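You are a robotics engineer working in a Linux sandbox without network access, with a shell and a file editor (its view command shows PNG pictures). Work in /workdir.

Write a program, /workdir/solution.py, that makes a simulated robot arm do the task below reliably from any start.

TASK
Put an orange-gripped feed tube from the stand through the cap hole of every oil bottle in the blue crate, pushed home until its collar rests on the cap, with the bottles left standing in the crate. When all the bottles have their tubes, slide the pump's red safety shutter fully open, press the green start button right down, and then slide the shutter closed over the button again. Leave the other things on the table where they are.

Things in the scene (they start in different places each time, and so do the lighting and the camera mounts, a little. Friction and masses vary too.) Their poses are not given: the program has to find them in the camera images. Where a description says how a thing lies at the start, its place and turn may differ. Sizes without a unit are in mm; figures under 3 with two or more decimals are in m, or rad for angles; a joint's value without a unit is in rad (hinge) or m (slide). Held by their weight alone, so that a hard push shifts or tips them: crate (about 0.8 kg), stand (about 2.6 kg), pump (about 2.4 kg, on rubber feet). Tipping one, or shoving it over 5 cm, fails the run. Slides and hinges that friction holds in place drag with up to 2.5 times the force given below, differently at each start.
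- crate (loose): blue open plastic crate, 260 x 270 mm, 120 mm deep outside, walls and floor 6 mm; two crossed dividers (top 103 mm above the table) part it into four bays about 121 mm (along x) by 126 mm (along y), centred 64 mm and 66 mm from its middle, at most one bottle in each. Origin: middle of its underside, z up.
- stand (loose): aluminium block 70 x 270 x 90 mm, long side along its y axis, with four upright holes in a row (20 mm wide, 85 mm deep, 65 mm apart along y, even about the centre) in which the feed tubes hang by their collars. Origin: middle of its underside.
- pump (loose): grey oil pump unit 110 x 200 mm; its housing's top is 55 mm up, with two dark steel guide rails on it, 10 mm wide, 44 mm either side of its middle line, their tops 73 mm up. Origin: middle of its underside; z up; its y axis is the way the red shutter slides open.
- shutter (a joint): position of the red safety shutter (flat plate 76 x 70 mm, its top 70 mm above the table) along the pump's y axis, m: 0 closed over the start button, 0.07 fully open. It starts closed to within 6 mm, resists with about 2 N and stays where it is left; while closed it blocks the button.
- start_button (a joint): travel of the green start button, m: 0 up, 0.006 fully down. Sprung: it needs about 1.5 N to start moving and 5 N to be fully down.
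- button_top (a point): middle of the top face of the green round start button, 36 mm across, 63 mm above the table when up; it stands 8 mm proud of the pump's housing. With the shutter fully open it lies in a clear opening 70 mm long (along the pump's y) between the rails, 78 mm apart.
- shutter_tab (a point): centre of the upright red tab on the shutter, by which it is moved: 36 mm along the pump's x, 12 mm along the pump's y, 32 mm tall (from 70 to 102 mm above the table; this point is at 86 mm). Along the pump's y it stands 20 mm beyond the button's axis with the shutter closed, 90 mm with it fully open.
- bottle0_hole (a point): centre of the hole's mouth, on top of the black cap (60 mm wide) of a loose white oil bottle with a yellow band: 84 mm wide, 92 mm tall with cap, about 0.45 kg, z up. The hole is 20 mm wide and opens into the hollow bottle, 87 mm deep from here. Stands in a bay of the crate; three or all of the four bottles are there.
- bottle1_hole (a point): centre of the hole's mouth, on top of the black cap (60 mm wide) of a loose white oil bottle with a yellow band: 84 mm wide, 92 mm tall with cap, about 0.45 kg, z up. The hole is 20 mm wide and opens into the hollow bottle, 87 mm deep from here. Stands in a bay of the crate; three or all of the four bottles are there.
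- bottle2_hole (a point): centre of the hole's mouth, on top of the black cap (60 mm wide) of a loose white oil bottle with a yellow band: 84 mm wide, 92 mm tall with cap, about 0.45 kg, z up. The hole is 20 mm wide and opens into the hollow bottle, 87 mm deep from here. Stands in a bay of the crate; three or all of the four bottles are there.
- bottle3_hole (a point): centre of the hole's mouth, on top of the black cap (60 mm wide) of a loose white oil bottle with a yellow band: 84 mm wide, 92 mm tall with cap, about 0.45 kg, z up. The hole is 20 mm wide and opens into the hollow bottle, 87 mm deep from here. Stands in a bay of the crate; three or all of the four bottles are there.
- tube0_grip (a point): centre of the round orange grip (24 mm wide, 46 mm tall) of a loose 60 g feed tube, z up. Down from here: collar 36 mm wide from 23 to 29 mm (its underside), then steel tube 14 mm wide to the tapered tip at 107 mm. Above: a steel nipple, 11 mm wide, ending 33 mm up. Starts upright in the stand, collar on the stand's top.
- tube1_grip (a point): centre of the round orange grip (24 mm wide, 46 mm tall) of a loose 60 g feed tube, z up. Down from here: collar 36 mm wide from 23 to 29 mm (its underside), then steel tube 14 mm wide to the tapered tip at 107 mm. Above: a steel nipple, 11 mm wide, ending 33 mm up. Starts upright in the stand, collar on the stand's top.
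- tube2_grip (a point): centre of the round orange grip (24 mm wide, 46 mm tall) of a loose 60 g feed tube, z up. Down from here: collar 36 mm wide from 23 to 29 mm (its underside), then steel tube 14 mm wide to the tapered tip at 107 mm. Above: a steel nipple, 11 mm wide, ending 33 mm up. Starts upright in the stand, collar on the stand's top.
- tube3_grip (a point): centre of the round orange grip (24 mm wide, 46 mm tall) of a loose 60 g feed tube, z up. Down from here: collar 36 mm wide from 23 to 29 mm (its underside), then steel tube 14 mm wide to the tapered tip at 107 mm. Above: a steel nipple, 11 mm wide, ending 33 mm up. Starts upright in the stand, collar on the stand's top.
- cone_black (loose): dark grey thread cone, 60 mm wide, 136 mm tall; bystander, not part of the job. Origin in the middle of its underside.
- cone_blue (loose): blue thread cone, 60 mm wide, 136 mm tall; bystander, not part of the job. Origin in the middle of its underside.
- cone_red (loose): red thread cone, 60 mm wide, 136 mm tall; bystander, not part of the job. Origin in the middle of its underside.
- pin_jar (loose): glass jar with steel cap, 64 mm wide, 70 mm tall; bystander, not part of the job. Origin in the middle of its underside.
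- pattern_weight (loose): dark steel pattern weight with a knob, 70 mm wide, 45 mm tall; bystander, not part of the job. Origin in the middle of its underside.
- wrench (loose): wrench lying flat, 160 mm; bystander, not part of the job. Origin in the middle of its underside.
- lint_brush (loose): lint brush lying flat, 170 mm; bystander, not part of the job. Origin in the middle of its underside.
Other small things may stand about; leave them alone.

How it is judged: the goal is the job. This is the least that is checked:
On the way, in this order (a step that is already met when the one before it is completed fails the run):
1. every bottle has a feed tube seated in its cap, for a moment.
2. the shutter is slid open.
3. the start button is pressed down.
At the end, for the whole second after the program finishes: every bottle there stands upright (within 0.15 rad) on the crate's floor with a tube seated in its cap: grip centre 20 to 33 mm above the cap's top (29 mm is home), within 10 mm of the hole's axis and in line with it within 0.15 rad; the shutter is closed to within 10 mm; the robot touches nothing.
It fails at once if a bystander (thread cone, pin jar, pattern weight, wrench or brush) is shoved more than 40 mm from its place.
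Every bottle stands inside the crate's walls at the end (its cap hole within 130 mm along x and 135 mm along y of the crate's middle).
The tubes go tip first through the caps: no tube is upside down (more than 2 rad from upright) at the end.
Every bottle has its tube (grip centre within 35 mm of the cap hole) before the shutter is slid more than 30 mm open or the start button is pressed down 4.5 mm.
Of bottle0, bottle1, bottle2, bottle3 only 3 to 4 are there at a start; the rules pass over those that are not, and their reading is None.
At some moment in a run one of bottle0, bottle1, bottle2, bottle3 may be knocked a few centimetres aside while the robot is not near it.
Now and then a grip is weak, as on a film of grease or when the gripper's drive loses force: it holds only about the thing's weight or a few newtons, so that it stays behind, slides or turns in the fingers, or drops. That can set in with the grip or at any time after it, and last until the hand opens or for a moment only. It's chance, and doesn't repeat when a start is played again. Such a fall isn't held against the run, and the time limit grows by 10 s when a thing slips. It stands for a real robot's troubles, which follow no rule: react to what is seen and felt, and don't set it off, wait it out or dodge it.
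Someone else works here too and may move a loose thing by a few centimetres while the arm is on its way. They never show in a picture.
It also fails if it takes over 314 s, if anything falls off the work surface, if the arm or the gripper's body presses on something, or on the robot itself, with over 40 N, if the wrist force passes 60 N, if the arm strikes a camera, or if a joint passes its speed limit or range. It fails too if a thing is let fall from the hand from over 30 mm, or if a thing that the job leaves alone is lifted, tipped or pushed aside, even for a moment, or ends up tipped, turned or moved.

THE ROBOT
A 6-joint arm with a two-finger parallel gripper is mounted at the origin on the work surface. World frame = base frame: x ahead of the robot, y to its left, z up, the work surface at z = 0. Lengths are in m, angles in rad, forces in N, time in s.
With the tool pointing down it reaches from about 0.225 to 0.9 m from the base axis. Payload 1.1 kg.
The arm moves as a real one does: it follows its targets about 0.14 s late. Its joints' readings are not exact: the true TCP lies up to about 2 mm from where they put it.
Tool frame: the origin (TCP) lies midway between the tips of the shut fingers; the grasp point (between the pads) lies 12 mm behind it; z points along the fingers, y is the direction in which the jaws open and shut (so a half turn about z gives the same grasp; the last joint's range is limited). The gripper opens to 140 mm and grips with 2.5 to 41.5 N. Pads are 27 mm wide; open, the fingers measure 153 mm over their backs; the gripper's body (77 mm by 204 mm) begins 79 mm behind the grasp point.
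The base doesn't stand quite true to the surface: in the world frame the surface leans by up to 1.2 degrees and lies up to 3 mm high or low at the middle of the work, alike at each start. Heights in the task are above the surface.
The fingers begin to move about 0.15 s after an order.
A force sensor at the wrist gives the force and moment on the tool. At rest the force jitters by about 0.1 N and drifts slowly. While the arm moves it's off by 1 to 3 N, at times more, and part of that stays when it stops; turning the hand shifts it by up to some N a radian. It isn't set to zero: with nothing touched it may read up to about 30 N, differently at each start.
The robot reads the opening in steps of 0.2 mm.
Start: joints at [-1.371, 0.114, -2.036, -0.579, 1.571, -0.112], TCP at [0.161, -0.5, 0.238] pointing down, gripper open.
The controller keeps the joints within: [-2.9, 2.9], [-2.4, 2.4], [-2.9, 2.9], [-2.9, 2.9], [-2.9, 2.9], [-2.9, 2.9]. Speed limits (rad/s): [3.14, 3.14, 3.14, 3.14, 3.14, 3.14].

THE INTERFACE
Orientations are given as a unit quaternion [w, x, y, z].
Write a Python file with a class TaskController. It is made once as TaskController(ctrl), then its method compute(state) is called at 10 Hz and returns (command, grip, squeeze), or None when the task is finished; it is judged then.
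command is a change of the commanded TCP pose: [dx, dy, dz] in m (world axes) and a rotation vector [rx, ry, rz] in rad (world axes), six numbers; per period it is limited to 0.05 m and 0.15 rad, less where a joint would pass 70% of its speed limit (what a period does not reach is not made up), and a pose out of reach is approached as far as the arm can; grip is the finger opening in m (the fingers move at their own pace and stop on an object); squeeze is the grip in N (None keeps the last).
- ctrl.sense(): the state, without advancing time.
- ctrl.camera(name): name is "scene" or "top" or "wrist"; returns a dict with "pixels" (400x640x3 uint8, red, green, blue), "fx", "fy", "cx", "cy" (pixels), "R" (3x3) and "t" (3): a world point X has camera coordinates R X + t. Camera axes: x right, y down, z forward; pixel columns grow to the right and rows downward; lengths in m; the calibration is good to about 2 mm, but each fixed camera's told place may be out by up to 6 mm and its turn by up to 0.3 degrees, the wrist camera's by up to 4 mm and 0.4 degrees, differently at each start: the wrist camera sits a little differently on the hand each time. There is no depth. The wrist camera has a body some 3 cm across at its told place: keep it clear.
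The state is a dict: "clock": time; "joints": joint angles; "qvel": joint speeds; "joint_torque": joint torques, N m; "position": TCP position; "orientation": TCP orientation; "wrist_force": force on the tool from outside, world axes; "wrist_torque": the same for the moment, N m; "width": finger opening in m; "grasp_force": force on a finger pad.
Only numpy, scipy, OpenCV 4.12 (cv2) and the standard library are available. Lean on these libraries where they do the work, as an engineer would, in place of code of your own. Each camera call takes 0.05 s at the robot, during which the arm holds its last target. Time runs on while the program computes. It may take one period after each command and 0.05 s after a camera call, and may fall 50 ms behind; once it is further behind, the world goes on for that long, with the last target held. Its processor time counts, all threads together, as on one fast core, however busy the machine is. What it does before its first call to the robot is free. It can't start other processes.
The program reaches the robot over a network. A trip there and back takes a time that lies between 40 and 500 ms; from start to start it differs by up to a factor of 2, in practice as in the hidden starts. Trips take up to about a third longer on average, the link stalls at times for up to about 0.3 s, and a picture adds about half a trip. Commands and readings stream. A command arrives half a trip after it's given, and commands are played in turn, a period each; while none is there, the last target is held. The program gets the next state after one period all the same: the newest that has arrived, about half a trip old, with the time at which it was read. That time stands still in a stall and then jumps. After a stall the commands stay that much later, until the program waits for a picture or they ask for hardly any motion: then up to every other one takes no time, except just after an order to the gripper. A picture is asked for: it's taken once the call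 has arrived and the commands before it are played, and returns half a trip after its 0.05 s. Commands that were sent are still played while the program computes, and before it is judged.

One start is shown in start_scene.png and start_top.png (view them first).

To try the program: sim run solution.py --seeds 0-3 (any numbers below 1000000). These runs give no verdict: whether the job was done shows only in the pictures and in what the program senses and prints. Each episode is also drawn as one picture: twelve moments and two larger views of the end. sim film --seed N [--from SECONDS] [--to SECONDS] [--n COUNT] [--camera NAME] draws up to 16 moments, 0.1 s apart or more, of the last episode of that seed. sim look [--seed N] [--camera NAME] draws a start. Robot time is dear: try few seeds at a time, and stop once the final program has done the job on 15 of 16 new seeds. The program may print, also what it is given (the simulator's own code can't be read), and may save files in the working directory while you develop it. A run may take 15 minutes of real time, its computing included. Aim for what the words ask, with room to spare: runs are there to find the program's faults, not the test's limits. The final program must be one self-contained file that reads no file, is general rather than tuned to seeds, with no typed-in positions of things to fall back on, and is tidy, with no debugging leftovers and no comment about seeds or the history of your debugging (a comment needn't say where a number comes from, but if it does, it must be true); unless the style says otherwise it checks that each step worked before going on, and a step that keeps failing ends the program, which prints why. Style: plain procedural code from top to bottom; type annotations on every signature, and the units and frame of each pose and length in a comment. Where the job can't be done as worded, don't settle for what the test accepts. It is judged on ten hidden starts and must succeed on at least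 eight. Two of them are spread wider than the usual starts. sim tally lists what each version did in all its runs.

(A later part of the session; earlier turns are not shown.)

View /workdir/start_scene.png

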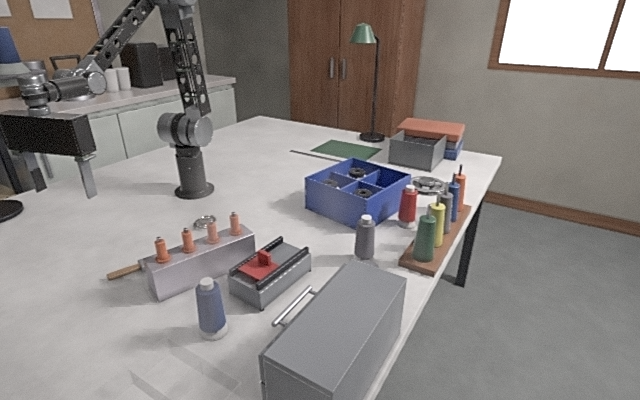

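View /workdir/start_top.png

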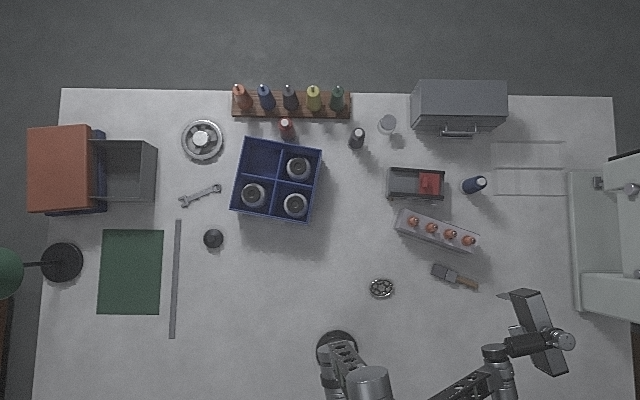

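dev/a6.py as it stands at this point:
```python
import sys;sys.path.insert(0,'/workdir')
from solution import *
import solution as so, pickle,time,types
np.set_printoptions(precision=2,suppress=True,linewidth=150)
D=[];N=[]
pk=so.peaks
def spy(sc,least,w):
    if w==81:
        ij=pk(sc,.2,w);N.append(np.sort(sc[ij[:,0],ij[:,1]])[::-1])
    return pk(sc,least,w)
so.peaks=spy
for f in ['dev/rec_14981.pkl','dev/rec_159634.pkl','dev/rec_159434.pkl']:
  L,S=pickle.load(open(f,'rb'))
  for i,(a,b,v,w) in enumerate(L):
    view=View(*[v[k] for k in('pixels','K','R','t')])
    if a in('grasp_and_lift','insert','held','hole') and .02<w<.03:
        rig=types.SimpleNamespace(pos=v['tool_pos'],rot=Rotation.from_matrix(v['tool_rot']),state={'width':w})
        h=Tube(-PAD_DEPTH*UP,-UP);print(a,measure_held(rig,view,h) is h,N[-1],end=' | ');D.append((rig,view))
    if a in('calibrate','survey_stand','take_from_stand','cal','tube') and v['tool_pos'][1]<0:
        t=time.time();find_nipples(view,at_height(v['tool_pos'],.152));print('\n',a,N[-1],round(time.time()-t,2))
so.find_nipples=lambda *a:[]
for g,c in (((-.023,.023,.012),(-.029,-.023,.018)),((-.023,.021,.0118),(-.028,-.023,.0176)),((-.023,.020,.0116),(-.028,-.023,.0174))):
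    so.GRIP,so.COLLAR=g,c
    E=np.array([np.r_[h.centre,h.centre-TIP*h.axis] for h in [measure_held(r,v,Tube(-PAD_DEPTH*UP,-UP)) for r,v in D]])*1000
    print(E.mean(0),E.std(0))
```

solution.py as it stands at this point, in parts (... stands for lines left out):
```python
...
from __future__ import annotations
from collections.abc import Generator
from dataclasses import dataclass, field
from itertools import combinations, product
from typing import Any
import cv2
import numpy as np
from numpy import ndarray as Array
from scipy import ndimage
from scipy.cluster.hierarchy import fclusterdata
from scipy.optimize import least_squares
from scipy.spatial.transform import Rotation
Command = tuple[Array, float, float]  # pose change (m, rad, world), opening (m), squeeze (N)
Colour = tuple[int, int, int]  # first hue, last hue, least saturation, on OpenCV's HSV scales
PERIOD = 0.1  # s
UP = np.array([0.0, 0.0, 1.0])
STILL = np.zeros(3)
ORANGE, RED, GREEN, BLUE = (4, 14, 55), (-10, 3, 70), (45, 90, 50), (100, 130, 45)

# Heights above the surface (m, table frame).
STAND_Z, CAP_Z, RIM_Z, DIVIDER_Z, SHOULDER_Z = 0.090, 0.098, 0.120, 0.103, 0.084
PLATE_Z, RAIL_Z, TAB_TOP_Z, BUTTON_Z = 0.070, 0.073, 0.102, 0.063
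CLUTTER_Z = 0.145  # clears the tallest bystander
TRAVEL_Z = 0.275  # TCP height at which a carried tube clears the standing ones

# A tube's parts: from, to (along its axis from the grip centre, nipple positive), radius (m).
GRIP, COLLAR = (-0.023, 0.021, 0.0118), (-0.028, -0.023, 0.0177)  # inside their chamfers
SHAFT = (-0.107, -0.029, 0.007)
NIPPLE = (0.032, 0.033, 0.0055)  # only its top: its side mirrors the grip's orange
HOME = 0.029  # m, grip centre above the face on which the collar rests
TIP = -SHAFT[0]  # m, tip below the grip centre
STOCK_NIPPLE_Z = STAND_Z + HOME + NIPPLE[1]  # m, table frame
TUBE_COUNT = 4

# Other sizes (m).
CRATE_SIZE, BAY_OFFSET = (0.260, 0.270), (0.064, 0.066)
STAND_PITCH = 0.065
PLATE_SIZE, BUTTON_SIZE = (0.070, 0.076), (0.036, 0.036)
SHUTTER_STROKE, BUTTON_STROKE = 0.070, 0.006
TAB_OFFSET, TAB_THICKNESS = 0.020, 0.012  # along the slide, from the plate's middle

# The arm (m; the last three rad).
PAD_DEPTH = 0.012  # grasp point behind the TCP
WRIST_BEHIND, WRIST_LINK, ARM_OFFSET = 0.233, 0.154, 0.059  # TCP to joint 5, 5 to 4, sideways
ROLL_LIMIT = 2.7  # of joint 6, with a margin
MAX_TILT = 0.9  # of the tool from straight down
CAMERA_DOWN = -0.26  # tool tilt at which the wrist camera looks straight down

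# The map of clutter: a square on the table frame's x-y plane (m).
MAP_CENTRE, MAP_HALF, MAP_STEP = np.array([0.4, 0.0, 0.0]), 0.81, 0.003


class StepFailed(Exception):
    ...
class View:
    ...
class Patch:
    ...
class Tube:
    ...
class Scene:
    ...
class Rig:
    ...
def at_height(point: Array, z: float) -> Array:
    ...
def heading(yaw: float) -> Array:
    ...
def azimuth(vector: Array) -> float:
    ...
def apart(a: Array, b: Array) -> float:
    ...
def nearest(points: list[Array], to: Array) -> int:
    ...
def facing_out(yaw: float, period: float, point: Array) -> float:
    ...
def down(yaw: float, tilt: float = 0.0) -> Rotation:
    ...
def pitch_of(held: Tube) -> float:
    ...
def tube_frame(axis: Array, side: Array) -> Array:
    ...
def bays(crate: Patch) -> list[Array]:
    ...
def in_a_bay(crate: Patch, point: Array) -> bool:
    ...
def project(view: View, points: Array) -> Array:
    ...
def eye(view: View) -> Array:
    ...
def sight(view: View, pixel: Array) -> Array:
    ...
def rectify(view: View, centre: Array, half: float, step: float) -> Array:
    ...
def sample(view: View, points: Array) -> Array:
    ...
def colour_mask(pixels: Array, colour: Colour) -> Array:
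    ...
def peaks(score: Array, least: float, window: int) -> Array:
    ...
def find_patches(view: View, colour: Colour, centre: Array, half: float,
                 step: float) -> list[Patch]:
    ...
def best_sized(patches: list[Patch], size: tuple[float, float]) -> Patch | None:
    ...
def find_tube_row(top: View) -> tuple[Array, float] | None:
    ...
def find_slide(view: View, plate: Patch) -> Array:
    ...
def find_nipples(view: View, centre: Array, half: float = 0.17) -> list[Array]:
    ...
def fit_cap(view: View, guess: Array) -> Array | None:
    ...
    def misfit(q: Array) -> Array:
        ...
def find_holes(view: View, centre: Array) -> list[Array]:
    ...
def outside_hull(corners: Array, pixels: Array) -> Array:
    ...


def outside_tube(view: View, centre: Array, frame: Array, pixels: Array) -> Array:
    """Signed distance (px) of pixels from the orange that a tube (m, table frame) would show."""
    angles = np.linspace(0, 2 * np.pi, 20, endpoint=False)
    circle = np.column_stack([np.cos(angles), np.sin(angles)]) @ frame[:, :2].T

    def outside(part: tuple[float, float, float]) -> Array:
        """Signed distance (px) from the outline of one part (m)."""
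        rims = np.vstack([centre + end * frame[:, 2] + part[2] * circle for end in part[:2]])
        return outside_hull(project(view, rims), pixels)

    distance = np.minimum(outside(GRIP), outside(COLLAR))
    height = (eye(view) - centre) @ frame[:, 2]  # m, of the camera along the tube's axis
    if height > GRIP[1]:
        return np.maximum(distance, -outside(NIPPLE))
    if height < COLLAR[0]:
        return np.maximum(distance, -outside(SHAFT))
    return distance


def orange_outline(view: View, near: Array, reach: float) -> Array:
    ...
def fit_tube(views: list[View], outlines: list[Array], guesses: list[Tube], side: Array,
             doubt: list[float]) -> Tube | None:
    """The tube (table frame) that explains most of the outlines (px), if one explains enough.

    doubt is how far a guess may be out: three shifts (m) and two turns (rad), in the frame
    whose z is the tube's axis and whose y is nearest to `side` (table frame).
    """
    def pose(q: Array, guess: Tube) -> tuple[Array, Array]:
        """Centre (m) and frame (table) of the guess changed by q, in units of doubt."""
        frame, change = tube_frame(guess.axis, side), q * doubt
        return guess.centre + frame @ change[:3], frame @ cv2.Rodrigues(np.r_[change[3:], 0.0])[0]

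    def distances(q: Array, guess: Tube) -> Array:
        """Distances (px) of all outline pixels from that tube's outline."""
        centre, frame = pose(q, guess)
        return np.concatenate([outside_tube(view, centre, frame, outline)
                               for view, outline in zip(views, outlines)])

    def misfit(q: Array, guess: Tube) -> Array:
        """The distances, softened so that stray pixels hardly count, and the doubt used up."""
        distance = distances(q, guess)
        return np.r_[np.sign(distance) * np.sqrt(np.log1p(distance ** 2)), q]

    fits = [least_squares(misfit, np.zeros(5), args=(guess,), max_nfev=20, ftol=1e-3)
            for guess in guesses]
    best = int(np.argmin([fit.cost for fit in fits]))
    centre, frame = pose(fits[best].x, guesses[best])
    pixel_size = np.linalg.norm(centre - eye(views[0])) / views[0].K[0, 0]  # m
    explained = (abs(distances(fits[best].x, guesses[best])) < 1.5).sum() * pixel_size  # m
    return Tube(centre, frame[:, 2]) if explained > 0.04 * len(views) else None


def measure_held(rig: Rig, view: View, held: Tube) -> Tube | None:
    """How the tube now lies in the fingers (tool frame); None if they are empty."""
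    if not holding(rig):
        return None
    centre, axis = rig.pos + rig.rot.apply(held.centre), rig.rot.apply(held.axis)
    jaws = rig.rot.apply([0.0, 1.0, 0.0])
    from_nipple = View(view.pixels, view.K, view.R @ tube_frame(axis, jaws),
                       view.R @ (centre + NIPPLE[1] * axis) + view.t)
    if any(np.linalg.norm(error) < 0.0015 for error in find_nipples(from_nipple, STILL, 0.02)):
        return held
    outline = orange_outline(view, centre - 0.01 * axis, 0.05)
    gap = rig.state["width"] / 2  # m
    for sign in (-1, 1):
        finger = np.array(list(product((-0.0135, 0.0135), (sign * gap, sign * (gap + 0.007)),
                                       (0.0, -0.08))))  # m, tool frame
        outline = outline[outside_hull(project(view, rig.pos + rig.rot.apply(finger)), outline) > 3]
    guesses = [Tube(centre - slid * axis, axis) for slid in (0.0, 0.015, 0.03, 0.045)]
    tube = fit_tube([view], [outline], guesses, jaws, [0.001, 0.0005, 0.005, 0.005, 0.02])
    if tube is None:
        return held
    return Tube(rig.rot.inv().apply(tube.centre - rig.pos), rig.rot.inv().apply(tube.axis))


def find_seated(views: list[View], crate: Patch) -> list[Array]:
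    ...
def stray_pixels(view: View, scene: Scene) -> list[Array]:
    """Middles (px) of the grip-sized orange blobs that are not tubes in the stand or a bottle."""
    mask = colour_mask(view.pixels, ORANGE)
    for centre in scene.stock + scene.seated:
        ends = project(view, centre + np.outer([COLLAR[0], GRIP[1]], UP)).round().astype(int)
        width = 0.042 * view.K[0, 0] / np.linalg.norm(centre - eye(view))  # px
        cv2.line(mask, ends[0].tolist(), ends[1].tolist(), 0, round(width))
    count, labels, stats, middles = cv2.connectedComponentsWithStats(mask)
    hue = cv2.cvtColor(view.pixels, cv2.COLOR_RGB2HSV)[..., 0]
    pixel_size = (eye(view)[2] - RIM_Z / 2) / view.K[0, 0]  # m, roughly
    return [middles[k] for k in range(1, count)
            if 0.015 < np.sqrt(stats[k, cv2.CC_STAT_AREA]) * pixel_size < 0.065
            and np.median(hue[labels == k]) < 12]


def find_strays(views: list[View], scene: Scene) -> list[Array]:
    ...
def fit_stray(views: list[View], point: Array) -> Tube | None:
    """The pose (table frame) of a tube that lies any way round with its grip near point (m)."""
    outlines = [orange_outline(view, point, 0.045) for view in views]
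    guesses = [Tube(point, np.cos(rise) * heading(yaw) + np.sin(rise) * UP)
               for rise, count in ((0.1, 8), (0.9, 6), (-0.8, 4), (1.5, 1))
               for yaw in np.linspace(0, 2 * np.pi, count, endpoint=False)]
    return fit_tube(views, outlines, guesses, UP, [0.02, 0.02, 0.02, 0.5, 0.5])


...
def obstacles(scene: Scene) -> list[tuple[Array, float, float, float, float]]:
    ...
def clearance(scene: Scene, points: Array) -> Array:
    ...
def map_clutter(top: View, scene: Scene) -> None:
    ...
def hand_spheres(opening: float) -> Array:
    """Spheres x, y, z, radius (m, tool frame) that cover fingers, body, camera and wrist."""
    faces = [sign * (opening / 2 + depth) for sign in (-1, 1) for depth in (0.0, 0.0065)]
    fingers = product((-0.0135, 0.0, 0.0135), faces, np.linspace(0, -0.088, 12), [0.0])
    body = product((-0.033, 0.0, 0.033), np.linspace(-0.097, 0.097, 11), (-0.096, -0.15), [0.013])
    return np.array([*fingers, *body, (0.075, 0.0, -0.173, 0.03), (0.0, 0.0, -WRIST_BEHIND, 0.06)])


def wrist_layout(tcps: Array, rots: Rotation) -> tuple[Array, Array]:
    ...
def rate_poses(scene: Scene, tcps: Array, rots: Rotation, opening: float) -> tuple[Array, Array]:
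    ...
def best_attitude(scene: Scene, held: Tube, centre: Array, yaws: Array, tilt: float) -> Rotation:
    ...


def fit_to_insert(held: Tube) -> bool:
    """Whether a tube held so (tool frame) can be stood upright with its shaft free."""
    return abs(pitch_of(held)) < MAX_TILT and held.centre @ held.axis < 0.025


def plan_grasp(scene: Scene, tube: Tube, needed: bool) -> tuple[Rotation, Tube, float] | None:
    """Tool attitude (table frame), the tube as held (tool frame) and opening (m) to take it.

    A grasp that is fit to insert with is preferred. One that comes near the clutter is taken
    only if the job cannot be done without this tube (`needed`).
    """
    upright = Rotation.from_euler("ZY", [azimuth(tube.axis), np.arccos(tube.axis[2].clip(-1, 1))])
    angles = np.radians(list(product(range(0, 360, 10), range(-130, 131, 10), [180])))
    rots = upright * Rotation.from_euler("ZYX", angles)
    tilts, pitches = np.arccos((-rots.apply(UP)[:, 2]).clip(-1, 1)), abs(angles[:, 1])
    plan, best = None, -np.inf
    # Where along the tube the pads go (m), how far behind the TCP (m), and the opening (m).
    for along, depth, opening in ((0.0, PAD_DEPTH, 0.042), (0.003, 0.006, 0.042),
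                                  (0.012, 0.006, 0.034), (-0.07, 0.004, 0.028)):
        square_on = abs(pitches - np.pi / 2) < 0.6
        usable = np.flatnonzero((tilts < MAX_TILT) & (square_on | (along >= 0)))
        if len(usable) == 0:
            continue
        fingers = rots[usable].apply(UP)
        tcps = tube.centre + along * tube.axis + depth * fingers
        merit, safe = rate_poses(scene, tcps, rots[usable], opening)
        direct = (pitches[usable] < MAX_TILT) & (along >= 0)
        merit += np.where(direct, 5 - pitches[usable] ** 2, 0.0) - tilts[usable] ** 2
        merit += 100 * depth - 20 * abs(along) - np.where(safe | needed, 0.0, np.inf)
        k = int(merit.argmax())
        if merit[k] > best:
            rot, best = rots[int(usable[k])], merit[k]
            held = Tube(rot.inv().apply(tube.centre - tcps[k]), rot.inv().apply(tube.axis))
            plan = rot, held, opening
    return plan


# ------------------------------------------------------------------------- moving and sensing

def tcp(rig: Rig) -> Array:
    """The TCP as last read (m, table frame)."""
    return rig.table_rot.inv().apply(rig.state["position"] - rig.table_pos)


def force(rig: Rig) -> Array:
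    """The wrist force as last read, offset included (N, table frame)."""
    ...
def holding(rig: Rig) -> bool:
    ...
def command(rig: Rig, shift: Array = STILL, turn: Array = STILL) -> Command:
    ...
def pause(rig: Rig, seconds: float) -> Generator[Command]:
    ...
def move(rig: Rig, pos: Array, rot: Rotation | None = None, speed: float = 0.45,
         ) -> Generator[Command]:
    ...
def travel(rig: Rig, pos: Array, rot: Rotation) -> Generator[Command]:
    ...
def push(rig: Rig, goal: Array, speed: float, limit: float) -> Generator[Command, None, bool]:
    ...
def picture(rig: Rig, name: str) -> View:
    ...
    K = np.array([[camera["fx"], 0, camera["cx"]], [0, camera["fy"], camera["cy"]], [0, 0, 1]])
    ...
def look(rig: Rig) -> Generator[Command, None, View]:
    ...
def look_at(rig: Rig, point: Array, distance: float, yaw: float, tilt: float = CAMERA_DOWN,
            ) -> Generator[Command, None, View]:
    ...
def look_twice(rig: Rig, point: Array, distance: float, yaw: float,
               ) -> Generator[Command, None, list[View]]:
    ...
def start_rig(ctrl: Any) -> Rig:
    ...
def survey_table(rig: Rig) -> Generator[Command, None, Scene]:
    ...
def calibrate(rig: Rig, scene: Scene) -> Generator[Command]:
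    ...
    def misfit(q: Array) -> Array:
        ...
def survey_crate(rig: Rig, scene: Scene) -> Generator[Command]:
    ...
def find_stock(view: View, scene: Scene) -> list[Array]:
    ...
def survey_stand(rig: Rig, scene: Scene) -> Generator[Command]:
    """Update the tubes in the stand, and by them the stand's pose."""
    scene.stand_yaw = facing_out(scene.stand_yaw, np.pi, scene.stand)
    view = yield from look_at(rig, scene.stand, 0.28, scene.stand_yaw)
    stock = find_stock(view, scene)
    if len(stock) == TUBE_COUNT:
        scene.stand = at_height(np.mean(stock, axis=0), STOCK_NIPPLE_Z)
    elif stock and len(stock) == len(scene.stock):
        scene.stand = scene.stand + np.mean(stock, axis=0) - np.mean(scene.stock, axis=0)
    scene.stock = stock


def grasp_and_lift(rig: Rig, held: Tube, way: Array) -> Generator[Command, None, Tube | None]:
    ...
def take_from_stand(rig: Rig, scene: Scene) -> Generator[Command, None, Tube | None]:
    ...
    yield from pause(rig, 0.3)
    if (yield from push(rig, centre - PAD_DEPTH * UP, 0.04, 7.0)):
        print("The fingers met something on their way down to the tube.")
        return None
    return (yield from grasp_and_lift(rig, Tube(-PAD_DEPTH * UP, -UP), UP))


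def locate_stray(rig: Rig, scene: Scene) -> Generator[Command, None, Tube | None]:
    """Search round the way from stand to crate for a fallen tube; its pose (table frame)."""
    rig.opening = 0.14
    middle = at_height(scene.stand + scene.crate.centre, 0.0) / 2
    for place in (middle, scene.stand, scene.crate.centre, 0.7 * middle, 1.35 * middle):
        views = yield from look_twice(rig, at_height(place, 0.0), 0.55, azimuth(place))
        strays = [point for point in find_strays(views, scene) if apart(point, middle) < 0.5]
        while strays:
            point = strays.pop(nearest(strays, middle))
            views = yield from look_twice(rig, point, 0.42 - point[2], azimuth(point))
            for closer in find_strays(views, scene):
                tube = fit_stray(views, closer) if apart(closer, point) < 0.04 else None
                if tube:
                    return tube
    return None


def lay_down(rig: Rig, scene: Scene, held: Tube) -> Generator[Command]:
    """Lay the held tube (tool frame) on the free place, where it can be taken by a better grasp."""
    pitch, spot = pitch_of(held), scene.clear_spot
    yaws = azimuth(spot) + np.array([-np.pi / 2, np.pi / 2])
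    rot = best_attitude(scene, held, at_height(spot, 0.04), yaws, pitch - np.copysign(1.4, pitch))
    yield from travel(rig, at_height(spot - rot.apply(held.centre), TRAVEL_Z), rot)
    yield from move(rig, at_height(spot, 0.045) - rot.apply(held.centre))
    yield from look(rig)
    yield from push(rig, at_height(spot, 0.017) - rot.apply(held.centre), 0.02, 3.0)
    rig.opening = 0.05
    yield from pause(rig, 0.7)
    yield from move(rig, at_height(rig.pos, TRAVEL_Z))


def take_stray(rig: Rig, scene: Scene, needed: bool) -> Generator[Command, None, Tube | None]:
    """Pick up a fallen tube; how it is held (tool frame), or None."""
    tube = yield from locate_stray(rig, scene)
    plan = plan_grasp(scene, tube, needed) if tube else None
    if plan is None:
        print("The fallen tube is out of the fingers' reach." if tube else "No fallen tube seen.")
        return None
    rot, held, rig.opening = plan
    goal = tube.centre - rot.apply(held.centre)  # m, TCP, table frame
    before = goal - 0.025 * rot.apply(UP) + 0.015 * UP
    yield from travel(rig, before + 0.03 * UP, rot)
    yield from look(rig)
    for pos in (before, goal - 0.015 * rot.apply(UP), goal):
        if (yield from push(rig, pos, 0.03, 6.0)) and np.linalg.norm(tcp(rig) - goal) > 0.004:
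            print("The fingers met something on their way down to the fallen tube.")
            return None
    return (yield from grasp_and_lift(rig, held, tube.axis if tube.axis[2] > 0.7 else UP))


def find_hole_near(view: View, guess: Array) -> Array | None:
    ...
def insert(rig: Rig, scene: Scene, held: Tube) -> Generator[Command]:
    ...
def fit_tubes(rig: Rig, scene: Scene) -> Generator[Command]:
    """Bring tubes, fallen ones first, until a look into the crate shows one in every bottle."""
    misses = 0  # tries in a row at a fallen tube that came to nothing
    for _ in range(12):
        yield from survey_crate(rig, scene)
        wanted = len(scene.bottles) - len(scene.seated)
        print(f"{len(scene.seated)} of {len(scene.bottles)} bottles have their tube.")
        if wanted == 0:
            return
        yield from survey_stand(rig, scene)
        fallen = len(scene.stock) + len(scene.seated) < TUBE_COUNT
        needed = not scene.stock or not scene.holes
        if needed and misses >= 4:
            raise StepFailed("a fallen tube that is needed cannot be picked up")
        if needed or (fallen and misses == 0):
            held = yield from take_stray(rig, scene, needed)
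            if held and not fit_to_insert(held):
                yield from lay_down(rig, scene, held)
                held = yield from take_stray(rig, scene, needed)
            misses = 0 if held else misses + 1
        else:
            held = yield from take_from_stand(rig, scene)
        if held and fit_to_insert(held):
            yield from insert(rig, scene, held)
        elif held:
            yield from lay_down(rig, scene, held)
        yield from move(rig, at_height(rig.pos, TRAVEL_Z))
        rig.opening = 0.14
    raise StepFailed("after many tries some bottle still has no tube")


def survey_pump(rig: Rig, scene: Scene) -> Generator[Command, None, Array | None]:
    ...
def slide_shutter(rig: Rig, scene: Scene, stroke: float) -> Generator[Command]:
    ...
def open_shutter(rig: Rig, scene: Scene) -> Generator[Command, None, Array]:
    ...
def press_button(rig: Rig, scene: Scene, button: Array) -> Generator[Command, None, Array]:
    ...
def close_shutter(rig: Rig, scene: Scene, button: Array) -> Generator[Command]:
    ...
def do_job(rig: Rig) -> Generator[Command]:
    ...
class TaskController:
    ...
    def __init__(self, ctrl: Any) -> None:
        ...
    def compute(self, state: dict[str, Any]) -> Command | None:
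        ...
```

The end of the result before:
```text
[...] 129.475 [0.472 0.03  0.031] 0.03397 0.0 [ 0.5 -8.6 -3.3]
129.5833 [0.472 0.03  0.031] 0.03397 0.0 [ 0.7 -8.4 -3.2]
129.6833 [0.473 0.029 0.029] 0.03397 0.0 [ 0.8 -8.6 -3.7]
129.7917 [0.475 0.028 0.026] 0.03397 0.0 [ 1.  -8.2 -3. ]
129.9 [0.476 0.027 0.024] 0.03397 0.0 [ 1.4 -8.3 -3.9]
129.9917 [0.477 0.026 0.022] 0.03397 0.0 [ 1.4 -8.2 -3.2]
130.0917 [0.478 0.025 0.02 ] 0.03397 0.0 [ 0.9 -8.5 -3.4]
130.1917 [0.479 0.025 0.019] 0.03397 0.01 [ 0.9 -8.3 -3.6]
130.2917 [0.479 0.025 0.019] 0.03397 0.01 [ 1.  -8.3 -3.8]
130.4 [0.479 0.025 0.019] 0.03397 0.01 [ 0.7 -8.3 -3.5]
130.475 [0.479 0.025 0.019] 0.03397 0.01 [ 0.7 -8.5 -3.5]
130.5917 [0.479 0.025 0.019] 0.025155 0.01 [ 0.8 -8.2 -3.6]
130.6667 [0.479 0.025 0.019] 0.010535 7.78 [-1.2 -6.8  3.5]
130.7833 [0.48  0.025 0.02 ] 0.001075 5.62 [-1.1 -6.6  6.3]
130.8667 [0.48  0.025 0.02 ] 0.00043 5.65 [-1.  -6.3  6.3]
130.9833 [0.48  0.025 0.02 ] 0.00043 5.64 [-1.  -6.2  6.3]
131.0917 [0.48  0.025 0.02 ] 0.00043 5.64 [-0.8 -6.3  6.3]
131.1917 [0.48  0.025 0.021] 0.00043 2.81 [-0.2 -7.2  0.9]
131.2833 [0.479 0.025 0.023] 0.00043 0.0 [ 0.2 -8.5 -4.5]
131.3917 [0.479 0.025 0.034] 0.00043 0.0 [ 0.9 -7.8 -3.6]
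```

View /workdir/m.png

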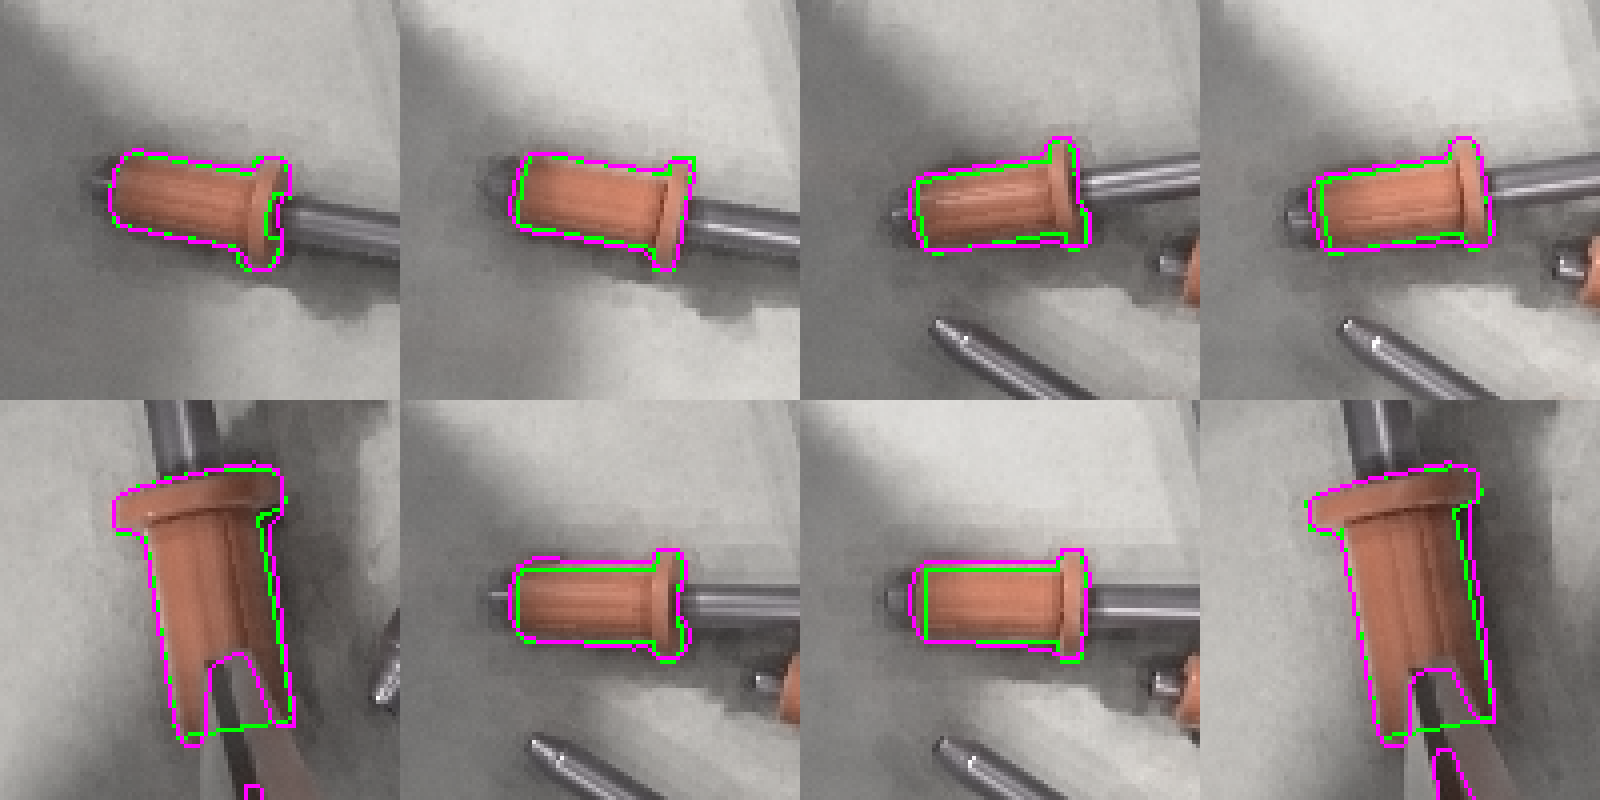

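```bash
cd /workdir; python3 - <<'E'
s=open('solution.py').read()
def rep(a,b):
    global s
    assert s.count(a)==1,(s.count(a),a)
    s=s.replace(a,b)
def block(a,b,new):
    global s
    i=s.index(a);j=s.index(b,i);s=s[:i]+new+s[j:]
block("# A tube's parts:","TUBE_COUNT",'''# A tube (m). Places along its axis count from the grip centre, positive towards the nipple.
HOME = 0.029  # the grip centre is this far above the face on which the collar rests
TIP, NIPPLE_TOP, COLLAR_RADIUS = 0.107, 0.033, 0.018  # below and above the grip centre; across
# Its parts as they look, each the convex hull of some rings: place along the axis, radius.
GRIP = ((-0.023, 0.0118), (0.0205, 0.0118), (0.023, 0.009))
COLLAR = ((-0.028, 0.0177), (-0.023, 0.0177))
SHAFT = ((-TIP, 0.007), (-HOME, 0.007))
NIPPLE = ((0.032, 0.0055), (NIPPLE_TOP, 0.0055))  # only its top: its side mirrors the orange
STOCK_NIPPLE_Z = STAND_Z + HOME + NIPPLE_TOP  # table frame
''')
s=s.replace("NIPPLE[1]","NIPPLE_TOP").replace("COLLAR[2]","COLLAR_RADIUS")
rep("np.outer([COLLAR[0], GRIP[1]], UP)","np.outer([-HOME, NIPPLE_TOP], UP)")
rep("height > GRIP[1]","height > NIPPLE_TOP");rep("height < COLLAR[0]","height < -HOME")
rep("def outside(part: tuple[float, float, float])","def outside(part: tuple[tuple[float, float], ...])")
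rep("rims = np.vstack([centre + end * frame[:, 2] + part[2] * circle for end in part[:2]])","rims = np.vstack([centre + place * frame[:, 2] + radius * circle for place, radius in part])")
rep("PAD_DEPTH = 0.012  # grasp point behind the TCP","PAD_DEPTH, PAD_HALF = 0.012, 0.0135  # grasp point behind the TCP; half a pad's width")
s=s.replace("(-0.0135, 0.0135)","(-PAD_HALF, PAD_HALF)").replace("(-0.0135, 0.0, 0.0135)","(-PAD_HALF, 0.0, PAD_HALF)")
rep("MAX_TILT = 0.9 ","MAX_TILT = 0.92 ")
rep("if explained > 0.04 * len(views) else None","if explained > 0.04 * min(len(views), 3) else None")
rep("outlines = [orange_outline(view, point, 0.045) for view in views]","outlines = [orange_outline(view, point, 0.05) for view in views]")
block("def plan_grasp(","# ------------------------------------------------------------------------- moving",'''def plan_grasp(scene: Scene, tube: Tube, needed: bool) -> tuple[Rotation, Tube, float] | None:
    """Tool attitude (table frame), the tube as held (tool frame) and opening (m) to take it.

    A grasp that is fit to insert with is preferred. One that comes near the clutter is taken
    only if the job cannot be done without this tube (`needed`).
    """
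    upright = Rotation.from_euler("ZY", [azimuth(tube.axis), np.arccos(tube.axis[2].clip(-1, 1))])
    angles = np.radians(list(product(range(0, 360, 10), range(-130, 131, 5), [180])))
    rots = upright * Rotation.from_euler("ZYX", angles)
    tilts, pitches = np.arccos((-rots.apply(UP)[:, 2]).clip(-1, 1)), abs(angles[:, 1])
    plan, best = None, -np.inf
    # Where along the tube the pads go, how far they reach past its axis, and the opening (m).
    for along, reach, opening in ((0.0, 0.016, 0.042), (0.0, 0.0105, 0.042), (0.0, 0.008, 0.034),
                                  (0.012, 0.008, 0.034), (-0.07, 0.006, 0.028)):
        square_on = abs(pitches - np.pi / 2) < 0.6
        usable = np.flatnonzero((tilts < MAX_TILT) & (square_on | (along >= 0)))
        if len(usable) == 0:
            continue
        pitch = pitches[usable]
        depth = ((reach - PAD_HALF * abs(np.cos(pitch))) / np.sin(pitch).clip(0.1))
        depth = np.where(pitch < 0.5, PAD_DEPTH, depth.clip(0.0, PAD_DEPTH))  # m behind the TCP
        tcps = tube.centre + along * tube.axis + depth[:, None] * rots[usable].apply(UP)
        merit, safe = rate_poses(scene, tcps, rots[usable], opening)
        direct = (pitch < MAX_TILT) & (along >= 0)
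        merit += np.where(direct, 3 - pitch ** 2, 0.0) - tilts[usable] ** 2
        merit += 50 * reach + 150 * (opening - 0.042) - 50 * min(abs(along), 0.02)
        merit[~(safe | needed)] = -np.inf
        k = int(merit.argmax())
        if merit[k] > best:
            rot, best = rots[int(usable[k])], merit[k]
            held = Tube(rot.inv().apply(tube.centre - tcps[k]), rot.inv().apply(tube.axis))
            plan = rot, held, opening
    return plan


''')
block("def locate_stray(","def lay_down(",'''def measure_stray(rig: Rig, point: Array) -> Generator[Command, None, Tube | None]:
    """The pose of a tube with its grip near point (m, table frame), seen from four sides."""
    rig.opening = 0.14
    yaw, views = azimuth(point), []
    for ahead, aside in ((0.0, 0.13), (0.09, 0.0), (0.0, -0.13), (-0.11, 0.0)):  # m
        over = point + ahead * heading(yaw) + aside * heading(yaw + np.pi / 2)
        views.append((yield from look_at(rig, over, 0.41 - point[2], yaw)))
    return fit_stray(views, point)


def search_stray(rig: Rig, scene: Scene) -> Generator[Command, None, Tube | None]:
    """Search round the way from stand to crate for a fallen tube; its pose (table frame)."""
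    rig.opening = 0.14
    middle = at_height(scene.stand + scene.crate.centre, 0.0) / 2
    tried = []
    for place in (middle, scene.crate.centre, scene.stand, 0.75 * middle, 1.35 * middle):
        views = yield from look_twice(rig, at_height(place, 0.0), 0.55, azimuth(place))
        strays = [point for point in find_strays(views, scene) if 0.25 < np.hypot(*point[:2]) < 0.78
                  and apart(point, middle) < 0.5 and all(apart(point, t) > 0.03 for t in tried)]
        if strays:
            tried.append(strays[nearest(strays, middle)])
            tube = yield from measure_stray(rig, tried[-1])
            if tube:
                return tube
    return None


''')
block("def take_stray(","    rot, held, rig.opening = plan",'''def take_stray(rig: Rig, scene: Scene, tube: Tube | None, needed: bool,
               ) -> Generator[Command, None, Tube | None]:
    """Pick up a fallen tube (table frame), if it was seen; how it is held (tool frame), or None."""
    if tube is None:
        print("No fallen tube is to be seen.")
        return None
    harmless = tube.centre[2] < 0.03 and abs(tube.axis[2]) < 0.3  # it lies flat and low
    plan = plan_grasp(scene, tube, needed or not harmless)
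    if plan is None:
        print("There is no safe way to grasp the fallen tube.")
        return None
''')
rep('''        needed = not scene.stock or not scene.holes
''','''        needed = len(scene.stock) < wanted or not scene.holes
''')
rep('''            held = yield from take_stray(rig, scene, needed)
            if held and not fit_to_insert(held):
                yield from lay_down(rig, scene, held)
                held = yield from take_stray(rig, scene, needed)
''','''            tube = yield from search_stray(rig, scene)
            held = yield from take_stray(rig, scene, tube, needed)
            if held and not fit_to_insert(held):
                yield from lay_down(rig, scene, held)
                tube = yield from measure_stray(rig, at_height(scene.clear_spot, COLLAR_RADIUS))
                held = yield from take_stray(rig, scene, tube, needed)
''')
open('solution.py','w').write(s)
E
sed -i 's/^for g,c in.*/for g,c in ((GRIP,COLLAR),):/' dev/a6.py; python3 dev/a6.py | tail -1 | cut -c 50-; (cat solution.py dev/rec.py dev/inj.py; echo "NDROP=3;FRAC=(.0,.5)") > dev/d.py; sim run dev/d.py --seeds 5
```

```text
 insert True [0.86] | [  0.42  -0.13 -12.83   1.11  -0.17  94.16] [0.95 0.18 2.32 1.02 0.38 2.31]
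seed 5: ran (124.0 s, 3.42 s of it while the program computed)
  peaks (forces smoothed over 0.04 s; joint_speed as a share of its limit): {'wrist_N': 10.04, 'joint_speed': 0.65}; upsets: ['bottle3 knocked at 52.2 s']
  printed:
      cal [ 0.1775 -3.9686 -0.1935  1.4103  1.853   1.0061] [-5.9581 -9.2318  0.    ] [-0.     -0.     -6.6276] 17.2
      crate 21.8 holes 4 seated z []
    0 of 4 bottles have their tube.
      INJECT drop 32.6833 [ 0.4629 -0.1598  0.2737]
      held 35.1 w 0.00043 None
    The tube was lost on the way to the bottle.
      crate 38.5 holes 4 seated z []
    0 of 4 bottles have their tube.
      stray 51.8 [ 0.4815 -0.0293  0.0223] Tube(centre=array([ 0.4841, -0.0254,  0.0161]), axis=array([ 0.1575,  0.9802, -0.1197])) 2.71
      plan (array([ 0.0224,  0.1395, -0.99  ]), array([-0.    , -0.    , -0.0073]), -1.83, 0.042) 0.28
      held 63.7 w 0.02365 (array([ 0.6869,  0.1859, -9.2032]), -1.808, 'was', array([-0.    , -0.    , -7.2531]), -1.833)
      push 71.4 True err [-0.7856 -0.9853  4.3841] (0.02, 3.0)
      stray 81.3 [ 0.28  -0.108  0.018] Tube(centre=array([ 0.2794, -0.1109,  0.0164]), axis=array([-0.3887, -0.921 ,  0.0247])) 2.64
      plan (array([ 0.2916,  0.6909, -0.6615]), array([ 0.    ,  0.    , -0.0002]), -0.7, 0.042) 0.22
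      crate 102.8 holes 4 seated z []
      crate 109.5 holes 4 seated z []
      crate 116.1 holes 4 seated z []
      crate 122.5 holes 4 seated z []
    Stopped: the tube in the hand cannot be got into a bottle.
    /workdir/dev/rec_168016.pkl
seed 5 drawn, picture: /workdir/pics/film_7_5.png
1 run
```

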